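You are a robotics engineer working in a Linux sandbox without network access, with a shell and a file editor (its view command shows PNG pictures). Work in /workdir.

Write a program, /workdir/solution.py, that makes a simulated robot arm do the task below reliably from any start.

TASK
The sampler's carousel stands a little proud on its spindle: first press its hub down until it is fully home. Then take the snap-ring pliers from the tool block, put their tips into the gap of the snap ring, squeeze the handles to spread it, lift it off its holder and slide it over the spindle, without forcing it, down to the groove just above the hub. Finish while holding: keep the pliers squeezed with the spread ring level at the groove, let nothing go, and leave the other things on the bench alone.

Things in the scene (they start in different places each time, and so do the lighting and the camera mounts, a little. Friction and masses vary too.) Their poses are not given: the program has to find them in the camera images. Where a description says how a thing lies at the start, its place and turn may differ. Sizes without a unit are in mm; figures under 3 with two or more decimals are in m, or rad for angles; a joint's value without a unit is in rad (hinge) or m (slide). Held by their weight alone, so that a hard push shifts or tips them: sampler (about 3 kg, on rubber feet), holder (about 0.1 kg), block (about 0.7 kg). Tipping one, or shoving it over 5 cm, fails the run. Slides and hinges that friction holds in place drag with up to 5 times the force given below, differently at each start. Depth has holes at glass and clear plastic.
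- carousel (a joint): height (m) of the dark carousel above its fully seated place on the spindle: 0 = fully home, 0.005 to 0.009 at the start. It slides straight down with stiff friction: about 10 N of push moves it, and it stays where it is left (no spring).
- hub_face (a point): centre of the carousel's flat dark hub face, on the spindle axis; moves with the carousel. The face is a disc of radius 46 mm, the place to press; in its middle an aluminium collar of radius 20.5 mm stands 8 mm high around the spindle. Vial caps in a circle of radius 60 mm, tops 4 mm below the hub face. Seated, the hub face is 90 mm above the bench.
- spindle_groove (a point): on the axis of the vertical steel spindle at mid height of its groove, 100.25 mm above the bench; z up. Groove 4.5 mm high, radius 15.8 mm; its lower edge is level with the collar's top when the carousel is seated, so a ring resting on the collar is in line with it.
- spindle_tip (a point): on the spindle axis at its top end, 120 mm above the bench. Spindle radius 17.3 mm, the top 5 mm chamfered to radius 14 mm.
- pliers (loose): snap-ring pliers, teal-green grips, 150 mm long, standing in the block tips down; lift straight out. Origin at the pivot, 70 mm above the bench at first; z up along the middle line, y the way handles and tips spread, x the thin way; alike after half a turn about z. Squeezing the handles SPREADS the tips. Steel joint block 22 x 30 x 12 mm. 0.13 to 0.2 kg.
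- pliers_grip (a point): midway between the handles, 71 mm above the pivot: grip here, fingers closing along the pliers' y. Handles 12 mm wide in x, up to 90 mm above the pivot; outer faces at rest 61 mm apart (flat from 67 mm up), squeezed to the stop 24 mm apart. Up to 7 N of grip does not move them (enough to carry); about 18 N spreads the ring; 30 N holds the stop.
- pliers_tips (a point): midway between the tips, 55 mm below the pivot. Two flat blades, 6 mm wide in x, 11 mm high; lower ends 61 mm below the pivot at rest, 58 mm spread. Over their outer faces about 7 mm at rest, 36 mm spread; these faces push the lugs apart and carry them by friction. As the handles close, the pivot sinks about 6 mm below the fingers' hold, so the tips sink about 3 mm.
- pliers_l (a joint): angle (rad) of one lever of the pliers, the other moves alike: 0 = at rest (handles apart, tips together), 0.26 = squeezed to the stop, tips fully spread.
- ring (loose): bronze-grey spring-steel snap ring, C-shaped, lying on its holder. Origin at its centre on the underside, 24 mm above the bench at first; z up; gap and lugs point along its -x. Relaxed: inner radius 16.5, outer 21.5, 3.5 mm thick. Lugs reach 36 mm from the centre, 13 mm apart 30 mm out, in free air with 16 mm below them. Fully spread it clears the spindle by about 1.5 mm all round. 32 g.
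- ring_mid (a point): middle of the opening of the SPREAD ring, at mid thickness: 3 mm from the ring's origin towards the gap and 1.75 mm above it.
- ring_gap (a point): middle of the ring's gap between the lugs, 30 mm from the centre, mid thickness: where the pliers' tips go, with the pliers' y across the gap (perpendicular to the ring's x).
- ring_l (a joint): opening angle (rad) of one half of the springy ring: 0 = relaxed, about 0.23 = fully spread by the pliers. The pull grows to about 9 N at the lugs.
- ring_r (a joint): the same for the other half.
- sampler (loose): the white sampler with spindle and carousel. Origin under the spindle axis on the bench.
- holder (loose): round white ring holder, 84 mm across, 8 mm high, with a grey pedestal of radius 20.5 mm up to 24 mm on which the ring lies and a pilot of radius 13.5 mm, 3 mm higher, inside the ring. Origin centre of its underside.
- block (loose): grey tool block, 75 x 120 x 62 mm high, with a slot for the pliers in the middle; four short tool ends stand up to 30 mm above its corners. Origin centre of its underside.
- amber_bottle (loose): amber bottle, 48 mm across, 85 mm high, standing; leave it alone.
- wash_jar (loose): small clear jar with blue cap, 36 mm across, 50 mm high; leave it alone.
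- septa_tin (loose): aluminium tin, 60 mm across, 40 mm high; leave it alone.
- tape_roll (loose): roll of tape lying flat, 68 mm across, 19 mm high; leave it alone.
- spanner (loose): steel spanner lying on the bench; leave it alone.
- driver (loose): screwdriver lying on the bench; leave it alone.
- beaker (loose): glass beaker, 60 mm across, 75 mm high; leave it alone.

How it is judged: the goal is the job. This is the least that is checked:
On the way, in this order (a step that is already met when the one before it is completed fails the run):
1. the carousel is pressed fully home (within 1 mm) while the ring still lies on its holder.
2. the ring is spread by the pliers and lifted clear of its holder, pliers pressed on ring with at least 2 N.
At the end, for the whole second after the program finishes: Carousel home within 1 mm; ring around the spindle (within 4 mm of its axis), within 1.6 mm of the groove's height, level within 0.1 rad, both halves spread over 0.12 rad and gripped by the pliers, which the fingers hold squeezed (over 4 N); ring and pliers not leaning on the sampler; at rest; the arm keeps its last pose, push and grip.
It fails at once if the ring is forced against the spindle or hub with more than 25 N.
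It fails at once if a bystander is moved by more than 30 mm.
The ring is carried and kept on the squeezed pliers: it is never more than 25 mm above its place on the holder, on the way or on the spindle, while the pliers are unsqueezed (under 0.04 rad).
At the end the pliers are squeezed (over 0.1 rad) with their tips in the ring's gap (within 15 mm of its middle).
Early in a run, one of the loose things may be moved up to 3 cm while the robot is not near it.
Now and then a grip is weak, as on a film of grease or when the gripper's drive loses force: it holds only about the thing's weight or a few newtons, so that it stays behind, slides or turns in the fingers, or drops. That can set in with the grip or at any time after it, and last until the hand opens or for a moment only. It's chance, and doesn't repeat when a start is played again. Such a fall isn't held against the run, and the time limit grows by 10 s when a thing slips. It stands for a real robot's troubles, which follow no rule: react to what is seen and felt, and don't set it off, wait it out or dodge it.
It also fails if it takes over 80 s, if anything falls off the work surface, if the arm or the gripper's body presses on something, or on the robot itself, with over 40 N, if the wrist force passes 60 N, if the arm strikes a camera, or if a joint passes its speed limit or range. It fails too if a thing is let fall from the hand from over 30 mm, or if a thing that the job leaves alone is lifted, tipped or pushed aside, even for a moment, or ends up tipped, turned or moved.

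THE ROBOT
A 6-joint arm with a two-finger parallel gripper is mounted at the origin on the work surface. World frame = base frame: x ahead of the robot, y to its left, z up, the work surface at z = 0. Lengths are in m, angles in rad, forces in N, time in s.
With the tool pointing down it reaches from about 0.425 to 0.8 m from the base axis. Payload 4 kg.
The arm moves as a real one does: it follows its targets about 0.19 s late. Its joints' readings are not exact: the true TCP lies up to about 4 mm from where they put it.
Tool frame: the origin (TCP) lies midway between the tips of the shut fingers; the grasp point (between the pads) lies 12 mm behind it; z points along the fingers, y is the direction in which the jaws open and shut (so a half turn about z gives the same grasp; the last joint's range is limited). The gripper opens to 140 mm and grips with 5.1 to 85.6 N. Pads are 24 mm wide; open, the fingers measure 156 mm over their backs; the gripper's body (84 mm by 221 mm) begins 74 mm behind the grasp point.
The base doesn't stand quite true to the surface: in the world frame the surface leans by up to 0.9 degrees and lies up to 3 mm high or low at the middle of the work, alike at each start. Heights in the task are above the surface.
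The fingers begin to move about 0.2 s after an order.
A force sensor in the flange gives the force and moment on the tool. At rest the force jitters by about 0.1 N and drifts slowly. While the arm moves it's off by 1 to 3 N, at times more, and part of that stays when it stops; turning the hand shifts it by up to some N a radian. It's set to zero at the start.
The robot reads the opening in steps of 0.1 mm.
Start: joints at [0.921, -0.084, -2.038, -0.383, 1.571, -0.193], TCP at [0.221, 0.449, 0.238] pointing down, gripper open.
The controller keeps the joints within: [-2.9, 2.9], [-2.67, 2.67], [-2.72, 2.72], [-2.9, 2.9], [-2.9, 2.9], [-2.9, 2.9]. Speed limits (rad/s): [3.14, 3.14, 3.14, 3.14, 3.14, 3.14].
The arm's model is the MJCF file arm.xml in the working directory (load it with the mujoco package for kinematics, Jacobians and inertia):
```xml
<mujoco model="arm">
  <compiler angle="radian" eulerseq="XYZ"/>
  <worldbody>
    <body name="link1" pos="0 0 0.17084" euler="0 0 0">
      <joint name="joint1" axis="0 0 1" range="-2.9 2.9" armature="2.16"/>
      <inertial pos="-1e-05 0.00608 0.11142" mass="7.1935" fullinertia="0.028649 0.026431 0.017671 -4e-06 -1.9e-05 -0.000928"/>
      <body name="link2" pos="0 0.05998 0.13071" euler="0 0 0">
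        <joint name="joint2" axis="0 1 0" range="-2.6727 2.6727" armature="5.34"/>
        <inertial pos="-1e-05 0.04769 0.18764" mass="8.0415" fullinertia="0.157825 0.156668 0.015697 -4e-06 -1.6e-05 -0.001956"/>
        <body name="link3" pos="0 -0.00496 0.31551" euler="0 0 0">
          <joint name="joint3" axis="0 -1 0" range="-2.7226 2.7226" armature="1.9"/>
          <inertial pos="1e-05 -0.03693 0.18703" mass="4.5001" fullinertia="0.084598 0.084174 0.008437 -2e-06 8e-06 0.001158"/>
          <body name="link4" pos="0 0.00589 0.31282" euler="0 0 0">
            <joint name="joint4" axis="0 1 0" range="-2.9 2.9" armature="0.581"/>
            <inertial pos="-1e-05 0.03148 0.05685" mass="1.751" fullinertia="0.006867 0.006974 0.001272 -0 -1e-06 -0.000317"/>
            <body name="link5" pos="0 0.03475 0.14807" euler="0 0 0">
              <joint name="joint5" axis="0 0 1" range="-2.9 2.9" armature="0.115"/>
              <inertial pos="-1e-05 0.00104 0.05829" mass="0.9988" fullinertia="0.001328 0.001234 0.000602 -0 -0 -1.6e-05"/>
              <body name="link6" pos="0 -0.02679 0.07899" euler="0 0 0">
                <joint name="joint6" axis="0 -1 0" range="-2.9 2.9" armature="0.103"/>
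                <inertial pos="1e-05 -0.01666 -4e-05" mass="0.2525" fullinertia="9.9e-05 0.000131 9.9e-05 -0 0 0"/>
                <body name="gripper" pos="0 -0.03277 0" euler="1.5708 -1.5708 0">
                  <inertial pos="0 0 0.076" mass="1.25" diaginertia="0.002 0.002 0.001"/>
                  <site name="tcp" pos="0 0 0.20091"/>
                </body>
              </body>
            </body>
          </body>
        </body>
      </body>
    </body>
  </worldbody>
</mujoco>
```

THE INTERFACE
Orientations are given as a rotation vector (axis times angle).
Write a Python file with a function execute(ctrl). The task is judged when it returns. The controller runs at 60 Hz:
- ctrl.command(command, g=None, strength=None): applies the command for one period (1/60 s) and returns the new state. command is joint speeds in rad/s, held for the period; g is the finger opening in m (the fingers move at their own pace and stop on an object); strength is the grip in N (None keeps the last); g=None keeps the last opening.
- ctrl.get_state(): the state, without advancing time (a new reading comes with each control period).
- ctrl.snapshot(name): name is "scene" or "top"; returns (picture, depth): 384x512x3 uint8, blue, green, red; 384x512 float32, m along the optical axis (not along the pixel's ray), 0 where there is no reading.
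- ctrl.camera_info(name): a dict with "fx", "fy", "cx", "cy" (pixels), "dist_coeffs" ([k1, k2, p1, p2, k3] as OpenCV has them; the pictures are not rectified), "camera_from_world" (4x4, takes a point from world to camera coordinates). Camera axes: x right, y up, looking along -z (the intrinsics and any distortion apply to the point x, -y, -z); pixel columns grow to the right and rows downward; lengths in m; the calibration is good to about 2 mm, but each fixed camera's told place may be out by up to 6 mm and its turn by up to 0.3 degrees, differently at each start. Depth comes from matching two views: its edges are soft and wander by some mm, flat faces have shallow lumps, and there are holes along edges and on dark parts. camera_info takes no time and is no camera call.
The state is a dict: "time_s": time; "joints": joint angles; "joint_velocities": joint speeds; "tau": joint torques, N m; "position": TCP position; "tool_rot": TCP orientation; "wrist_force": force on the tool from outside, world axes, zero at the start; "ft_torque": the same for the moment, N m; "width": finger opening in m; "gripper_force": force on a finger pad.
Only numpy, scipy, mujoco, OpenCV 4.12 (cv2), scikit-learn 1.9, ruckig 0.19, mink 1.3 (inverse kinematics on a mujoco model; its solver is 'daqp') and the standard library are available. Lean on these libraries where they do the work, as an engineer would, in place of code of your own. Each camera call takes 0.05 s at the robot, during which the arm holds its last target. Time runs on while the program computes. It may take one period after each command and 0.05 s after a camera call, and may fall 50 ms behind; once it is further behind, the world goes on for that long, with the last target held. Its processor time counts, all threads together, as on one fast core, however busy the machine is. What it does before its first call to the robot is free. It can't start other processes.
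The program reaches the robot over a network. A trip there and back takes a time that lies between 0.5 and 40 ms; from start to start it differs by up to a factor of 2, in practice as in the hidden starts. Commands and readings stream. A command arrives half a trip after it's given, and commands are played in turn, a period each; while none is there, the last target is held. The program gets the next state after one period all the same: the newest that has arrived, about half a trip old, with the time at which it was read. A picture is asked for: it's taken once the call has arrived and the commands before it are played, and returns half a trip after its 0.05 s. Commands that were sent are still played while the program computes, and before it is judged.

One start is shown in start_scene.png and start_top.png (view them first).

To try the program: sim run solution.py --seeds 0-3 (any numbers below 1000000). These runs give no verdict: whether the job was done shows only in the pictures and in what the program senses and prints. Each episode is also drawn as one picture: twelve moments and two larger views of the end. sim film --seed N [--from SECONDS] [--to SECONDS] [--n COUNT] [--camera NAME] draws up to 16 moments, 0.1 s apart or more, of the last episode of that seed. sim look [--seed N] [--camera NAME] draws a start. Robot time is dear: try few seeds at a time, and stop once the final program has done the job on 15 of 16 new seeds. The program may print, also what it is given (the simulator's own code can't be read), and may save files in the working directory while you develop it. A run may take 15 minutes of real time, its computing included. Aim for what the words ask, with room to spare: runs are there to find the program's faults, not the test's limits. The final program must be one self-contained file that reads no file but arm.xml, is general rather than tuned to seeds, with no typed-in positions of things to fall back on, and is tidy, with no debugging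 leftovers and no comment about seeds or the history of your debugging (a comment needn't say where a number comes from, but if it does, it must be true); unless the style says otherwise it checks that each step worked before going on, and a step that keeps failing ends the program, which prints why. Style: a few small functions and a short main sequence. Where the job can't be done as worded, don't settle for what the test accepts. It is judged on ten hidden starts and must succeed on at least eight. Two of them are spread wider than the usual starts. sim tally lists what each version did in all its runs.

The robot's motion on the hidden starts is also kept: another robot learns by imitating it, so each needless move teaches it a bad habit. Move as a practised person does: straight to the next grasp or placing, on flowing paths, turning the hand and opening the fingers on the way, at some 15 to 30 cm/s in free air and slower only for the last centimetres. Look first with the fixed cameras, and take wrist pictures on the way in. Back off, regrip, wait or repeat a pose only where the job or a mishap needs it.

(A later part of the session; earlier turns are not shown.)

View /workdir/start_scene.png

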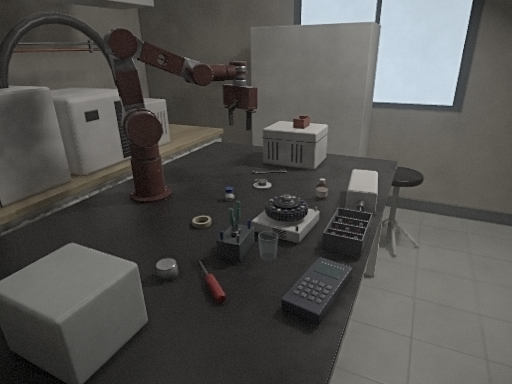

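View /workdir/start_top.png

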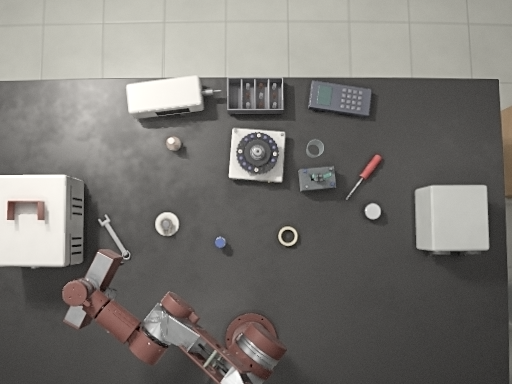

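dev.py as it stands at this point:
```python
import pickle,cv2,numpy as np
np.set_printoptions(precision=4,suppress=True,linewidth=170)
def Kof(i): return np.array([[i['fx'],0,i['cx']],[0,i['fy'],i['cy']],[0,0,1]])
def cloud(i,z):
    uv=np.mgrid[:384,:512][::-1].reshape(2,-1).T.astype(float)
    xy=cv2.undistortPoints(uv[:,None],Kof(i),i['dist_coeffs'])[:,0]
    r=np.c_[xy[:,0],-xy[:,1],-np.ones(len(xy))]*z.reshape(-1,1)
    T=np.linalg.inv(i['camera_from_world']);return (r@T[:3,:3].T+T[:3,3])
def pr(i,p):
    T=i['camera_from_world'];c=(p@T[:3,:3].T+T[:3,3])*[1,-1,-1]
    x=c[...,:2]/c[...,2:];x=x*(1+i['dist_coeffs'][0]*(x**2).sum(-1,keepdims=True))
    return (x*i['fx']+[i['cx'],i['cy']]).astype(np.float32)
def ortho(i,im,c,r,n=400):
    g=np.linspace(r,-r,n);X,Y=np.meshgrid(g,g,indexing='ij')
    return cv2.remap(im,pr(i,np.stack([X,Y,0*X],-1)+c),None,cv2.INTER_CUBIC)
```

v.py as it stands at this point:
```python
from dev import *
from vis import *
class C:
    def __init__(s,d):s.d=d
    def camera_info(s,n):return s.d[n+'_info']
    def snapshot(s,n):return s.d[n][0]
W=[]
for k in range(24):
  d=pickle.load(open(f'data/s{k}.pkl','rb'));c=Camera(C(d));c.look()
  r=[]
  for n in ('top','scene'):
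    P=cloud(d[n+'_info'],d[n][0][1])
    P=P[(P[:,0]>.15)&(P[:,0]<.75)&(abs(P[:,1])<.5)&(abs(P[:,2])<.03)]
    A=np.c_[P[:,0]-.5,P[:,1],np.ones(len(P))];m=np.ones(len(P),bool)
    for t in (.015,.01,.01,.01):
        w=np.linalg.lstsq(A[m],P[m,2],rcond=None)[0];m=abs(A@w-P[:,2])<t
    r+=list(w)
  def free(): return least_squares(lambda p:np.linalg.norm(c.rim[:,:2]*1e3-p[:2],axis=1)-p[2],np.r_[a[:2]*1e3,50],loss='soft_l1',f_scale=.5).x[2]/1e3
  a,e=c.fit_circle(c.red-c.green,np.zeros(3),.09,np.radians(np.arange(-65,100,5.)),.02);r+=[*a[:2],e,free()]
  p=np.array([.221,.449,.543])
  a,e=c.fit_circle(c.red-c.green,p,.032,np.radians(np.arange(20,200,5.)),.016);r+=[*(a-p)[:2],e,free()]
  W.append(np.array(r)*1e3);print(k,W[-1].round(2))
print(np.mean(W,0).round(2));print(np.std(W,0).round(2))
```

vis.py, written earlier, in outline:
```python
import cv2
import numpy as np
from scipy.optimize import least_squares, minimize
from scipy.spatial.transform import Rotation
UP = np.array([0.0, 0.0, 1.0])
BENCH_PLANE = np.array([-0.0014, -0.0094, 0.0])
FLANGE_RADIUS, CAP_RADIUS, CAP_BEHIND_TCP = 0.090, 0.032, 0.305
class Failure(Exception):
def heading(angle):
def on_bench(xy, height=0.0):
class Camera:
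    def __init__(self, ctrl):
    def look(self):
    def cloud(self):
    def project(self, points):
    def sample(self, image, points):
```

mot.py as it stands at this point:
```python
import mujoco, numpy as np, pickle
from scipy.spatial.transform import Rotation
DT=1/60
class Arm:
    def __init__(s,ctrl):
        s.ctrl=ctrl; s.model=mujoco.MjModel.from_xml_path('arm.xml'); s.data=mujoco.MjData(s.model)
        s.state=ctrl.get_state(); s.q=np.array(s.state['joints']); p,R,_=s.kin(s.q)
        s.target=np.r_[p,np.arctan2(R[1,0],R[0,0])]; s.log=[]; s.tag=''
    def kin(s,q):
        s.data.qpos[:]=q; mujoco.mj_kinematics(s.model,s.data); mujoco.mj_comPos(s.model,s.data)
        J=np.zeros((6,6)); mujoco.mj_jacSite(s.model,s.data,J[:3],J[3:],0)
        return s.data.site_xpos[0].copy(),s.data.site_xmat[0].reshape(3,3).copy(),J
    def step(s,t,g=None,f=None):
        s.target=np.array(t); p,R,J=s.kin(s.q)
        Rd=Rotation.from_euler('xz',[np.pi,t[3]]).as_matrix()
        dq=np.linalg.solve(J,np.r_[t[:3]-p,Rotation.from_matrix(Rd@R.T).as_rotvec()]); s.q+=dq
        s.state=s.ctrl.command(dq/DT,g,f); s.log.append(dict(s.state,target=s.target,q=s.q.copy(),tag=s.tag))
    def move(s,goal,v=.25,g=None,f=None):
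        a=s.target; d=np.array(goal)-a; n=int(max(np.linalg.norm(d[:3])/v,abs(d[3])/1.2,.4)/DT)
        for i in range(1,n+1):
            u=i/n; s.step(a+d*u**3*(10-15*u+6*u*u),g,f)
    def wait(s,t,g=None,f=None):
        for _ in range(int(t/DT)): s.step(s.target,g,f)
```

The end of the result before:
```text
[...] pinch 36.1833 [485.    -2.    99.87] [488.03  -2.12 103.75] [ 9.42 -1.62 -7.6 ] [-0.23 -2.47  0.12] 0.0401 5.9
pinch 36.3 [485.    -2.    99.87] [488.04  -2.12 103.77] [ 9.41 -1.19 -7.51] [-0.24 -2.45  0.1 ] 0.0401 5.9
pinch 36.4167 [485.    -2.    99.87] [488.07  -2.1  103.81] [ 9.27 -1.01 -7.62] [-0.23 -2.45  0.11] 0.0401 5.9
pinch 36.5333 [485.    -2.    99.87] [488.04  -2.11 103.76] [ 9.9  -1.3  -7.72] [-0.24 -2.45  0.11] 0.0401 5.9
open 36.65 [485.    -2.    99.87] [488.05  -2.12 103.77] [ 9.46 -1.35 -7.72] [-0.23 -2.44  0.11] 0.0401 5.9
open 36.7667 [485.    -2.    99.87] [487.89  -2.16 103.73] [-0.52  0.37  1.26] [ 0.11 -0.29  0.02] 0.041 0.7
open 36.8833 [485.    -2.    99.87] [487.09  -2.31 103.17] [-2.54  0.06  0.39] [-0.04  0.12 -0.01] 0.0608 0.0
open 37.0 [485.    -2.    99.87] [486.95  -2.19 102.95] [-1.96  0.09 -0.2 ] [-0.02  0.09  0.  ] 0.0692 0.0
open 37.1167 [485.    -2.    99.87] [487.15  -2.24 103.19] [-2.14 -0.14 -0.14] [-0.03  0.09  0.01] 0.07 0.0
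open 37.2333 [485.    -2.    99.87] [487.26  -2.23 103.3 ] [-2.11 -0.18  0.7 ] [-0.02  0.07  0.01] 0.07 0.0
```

```bash
cd /workdir; cat > v.py <<'E'
from dev import *
o,L,ti,si=pickle.load(open('data/e1.pkl','rb'))
from scipy.spatial.transform import Rotation as Ro
T=np.array([l['time_s'] for l in L])
for s,t,_,_ in o[1:]:
    l=L[np.argmin(abs(T-s['time_s']))];print((l['joints']-l['q'])*1e3)
caps=[ortho(ti,top[0],s['position']-Ro.from_rotvec(s['tool_rot']).apply([0,0,.305]),.06,260) for s,t,top,_ in o]
sam=[ortho(ti,top[0],np.array([.489,0,.09]),.1,260) for s,t,top,_ in o]
cv2.imwrite('a.png',np.vstack([np.hstack(caps[:7]),np.hstack(caps[7:]),np.hstack(sam[:7]),np.hstack(sam[7:])]))
cv2.imwrite('b.png',np.vstack([np.hstack([o[i][k][0] for i in (1,8,11)]) for k in (2,3)]))
E
python v.py
```

View /workdir/a.png

View /workdir/b.png

```text
[ 0.9119 -4.8981 -0.2292 -4.474  -0.1652 -0.1847]
[ 0.3322 -5.2317 -1.1636 -5.1434  0.4116  0.274 ]
[ 1.9094 -4.4959  0.1935 -4.545  -0.0441  0.2387]
[-0.4803 -3.6855  1.1082 -5.0834  0.1381 -0.1233]
[ 1.6387 -5.14   -0.3285 -4.4242  0.0735  0.3594]
[-0.5397 -4.9711 -1.2144 -5.1151  0.3527 -0.1195]
[ 1.8249 -5.0516 -0.4315 -4.8016 -0.079   0.286 ]
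[ 0.91   -3.5716  1.2327 -4.4237  0.048   0.2628]
[-1.4385 -4.6527 -0.9512 -5.0715  0.031  -0.1495]
[-1.124  -5.0724 -0.2032 -4.5495 -0.0438 -0.0519]
[ 0.1907 -5.4649  0.5611 -4.423  -0.1569  0.0933]
[-0.0302 -4.5813  0.009  -4.683   0.0238  0.0863]
[-0.0617 -4.6598  0.4544 -4.4906 -0.2522  0.6705]
```

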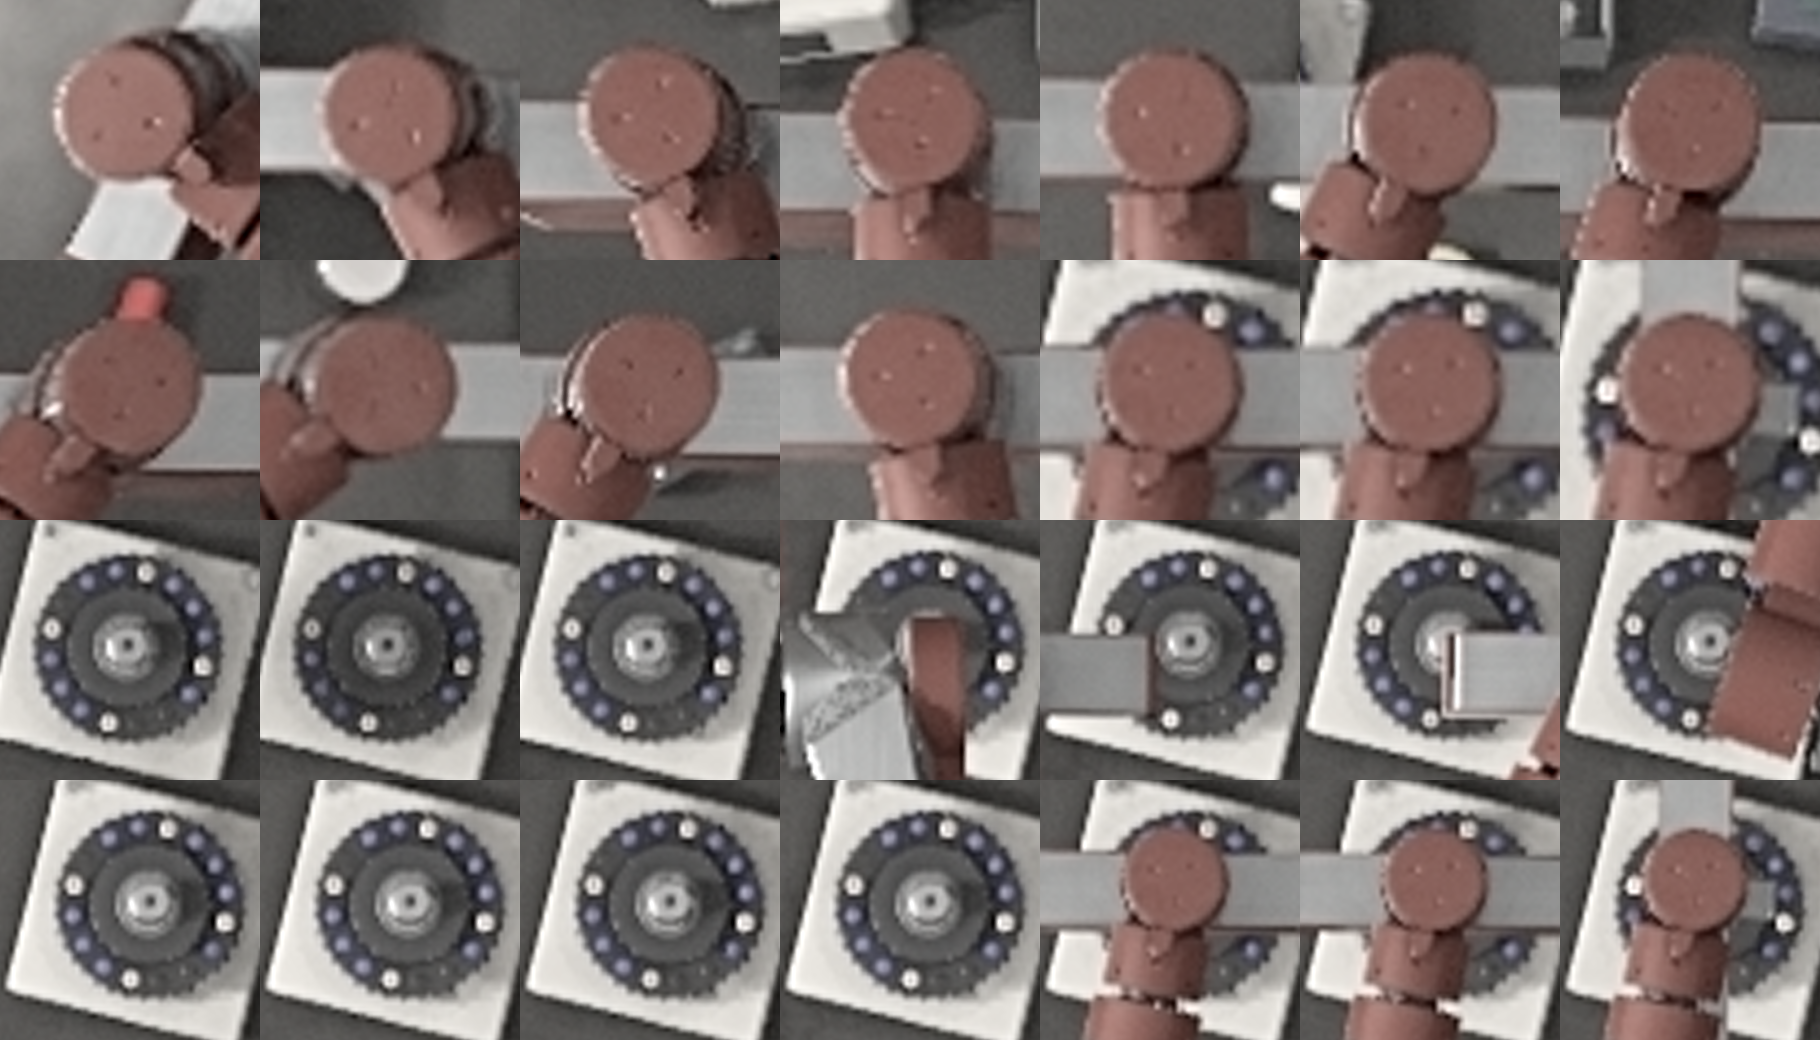

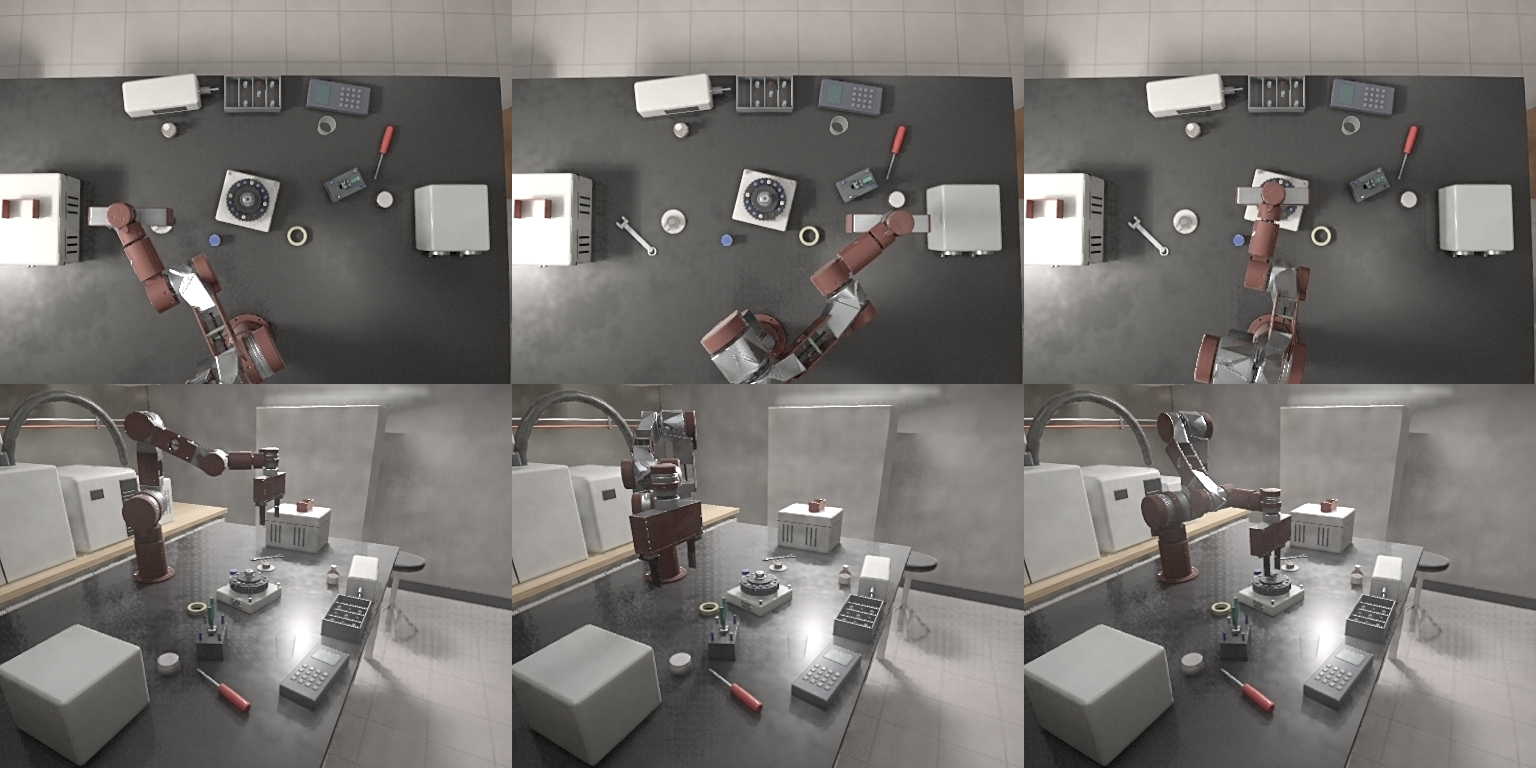

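```bash
cd /workdir; cat > v.py <<'E'
from dev import *
from vis import *
from mot import *
o,L,ti,si=pickle.load(open('data/e1.pkl','rb'))
class C:
    def camera_info(s,n):return ti
    def snapshot(s,n):return s.im
    def get_state(s):return o[0][0]
ct=C();c=Camera(ct);a=Arm(ct)
obs=[];Q=[]
for s,t,top,_ in o:
    ct.im=top;c.look();p,R,_=a.kin(s['joints']);p=p-R[:,2]*.305
    f,e=c.fit_circle(c.red-c.green,p,.031,s['joints'][0]+np.radians(np.arange(-130,131,5.)),.016)
    r=least_squares(lambda p:np.linalg.norm(c.rim[:,:2]*1e3-p[:2],axis=1)-p[2],np.r_[f[:2]*1e3,30],loss='soft_l1',f_scale=.5).x
    sp,e2=c.fit_circle(-c.grey,np.array([.489,-.01,.075]),.073,np.radians(np.arange(0,360,5.)),.016)
    r2=least_squares(lambda p:np.linalg.norm(c.rim[:,:2]*1e3-p[:2],axis=1)-p[2],np.r_[sp[:2]*1e3,70],loss='cauchy',f_scale=.5).x
    print(p,((f-p)[:2]*1e3).round(2),(r-np.r_[p[:2]*1e3,0]).round(2),round(e*1e3,2),r2.round(2),round(e2*1e3,2))
    obs.append(c.project(np.r_[r[:2]/1e3,p[2]]));Q.append(s['joints'])
ct.im=o[0][2];c.look();fl=c.project(c.fit_circle(c.red-c.green,np.zeros(3),.0903,np.radians(np.arange(-65,100,5.)),.02)[0])
def res(x,w):
    x=x/1e3;c.pose=c.told.copy();Rr=Rotation.from_rotvec(x[3:6]).as_matrix();c.pose[:3,:3]=Rr@c.told[:3,:3];c.pose[:3,3]+=x[:3]
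    r=[]
    for q,u in zip(Q,obs):
        p,R,_=a.kin(q+np.r_[x[6:11],0]);r+=list((c.project(p-R[:,2]*(.305+x[11]))-u)*2.6/.3)
    r+=list((c.project(np.zeros(3))-fl)*3.5/.5)
    r+=list(((Rr@[.0016,.008,1])[:2]-[.0011,.0093])/.0005)
    return np.r_[r,x[:3]/.004,x[3:6]/.003,x[6:11]/w,x[11]/.005]
for w in (1e-6,.004):
    f=least_squares(res,np.zeros(12),args=(w,));print(f.x,f.cost);print((f.fun[:32]*.3).reshape(-1,2).T.round(2))
    res(f.x,w)
E
python v.py
```

```text
[0.2213 0.4498 0.5401] [8.06 1.89] [ 7.83  1.04 31.89] 0.64 [491.16   1.2   72.99] 0.61
[0.4185 0.3298 0.5285] [7.75 0.29] [ 7.4   0.16 31.36] 0.39 [491.17   1.39  72.95] 0.58
[0.6185 0.3297 0.5292] [ 7.33 -0.98] [ 6.97 -1.22 31.44] 0.4 [491.11   1.23  73.01] 0.57
[0.6586 0.1212 0.5291] [ 5.61 -1.15] [ 4.61 -1.47 31.93] 0.42 [492.56 -15.34  73.97] 0.95
[0.4491 0.1197 0.5284] [ 5.8  -0.36] [ 5.13 -0.53 31.72] 0.46 [493.72 -15.82  73.15] 0.68
[ 0.449  -0.1186  0.5282] [4.16 0.67] [ 3.25  1.75 32.34] 0.6 [494.15 -16.01  72.87] 0.61
[ 0.6586 -0.1199  0.5288] [ 3.97 -1.17] [ 2.3  -0.54 32.45] 0.44 [493.47 -16.83  73.7 ] 0.84
[ 0.5996 -0.358   0.5294] [ 2.05 -1.05] [ 1.98 -0.04 32.04] 0.59 [494.19 -16.13  72.96] 0.52
[ 0.3998 -0.3589  0.5285] [2.6  1.01] [ 1.97  2.   32.11] 0.6 [494.08 -16.03  72.95] 0.52
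[ 0.4981 -0.1997  0.6581] [ 3.55 -0.02] [ 3.18  0.66 31.77] 0.46 [494.05 -15.9   72.85] 0.65
[0.4983 0.199  0.6586] [ 6.49 -0.31] [ 6.4  -0.4  31.19] 0.27 [494.09 -16.07  73.01] 0.51
[ 0.4843 -0.0018  0.4168] [ 4.29 -0.31] [ 2.81  0.29 32.51] 0.89 [493.   -16.08  73.88] 1.14
[ 0.4843 -0.0019  0.4081] [4.35 0.37] [ 2.7   0.32 32.42] 0.9 [492.79 -14.74  73.39] 1.35
[ 0.4844 -0.0019  0.4083] [ 3.54 -0.81] [ 2.34  0.23 32.42] 0.73 [492.47 -15.62  73.19] 1.35
[-6.5964  0.3495  0.868  -1.0822 -1.7049  7.3758 -0.      0.     -0.     -0.      0.     -2.0573] 61.31333722042441
[[-0.33  0.1   0.28 -0.13 -0.79  0.98  0.15 -0.44  0.2   0.1   0.11 -0.08 -0.06 -0.15  0.01 -0.76]
 [-0.13  0.7   0.73  0.08  0.04 -0.08 -0.41  0.89  0.31  0.46  0.74 -1.06 -1.14 -1.48 -0.04 -0.13]]
[-6.022  -1.4947 -3.4932 -0.9997 -0.8115  2.8357 -4.6922 -0.7149 -8.4243 -0.0683  1.6614 -1.3554] 29.850516211759818
[[ 0.06  0.33  0.26 -0.09 -0.74  0.78  0.21 -0.29 -0.13  0.43  0.02 -0.3  -0.29 -0.37  0.02 -0.2 ]
 [-0.23  0.82  0.31 -0.19  0.26  0.12 -0.65  0.58  0.38 -0.18 -0.05 -0.22 -0.27 -0.6  -0.18 -0.18]]
```

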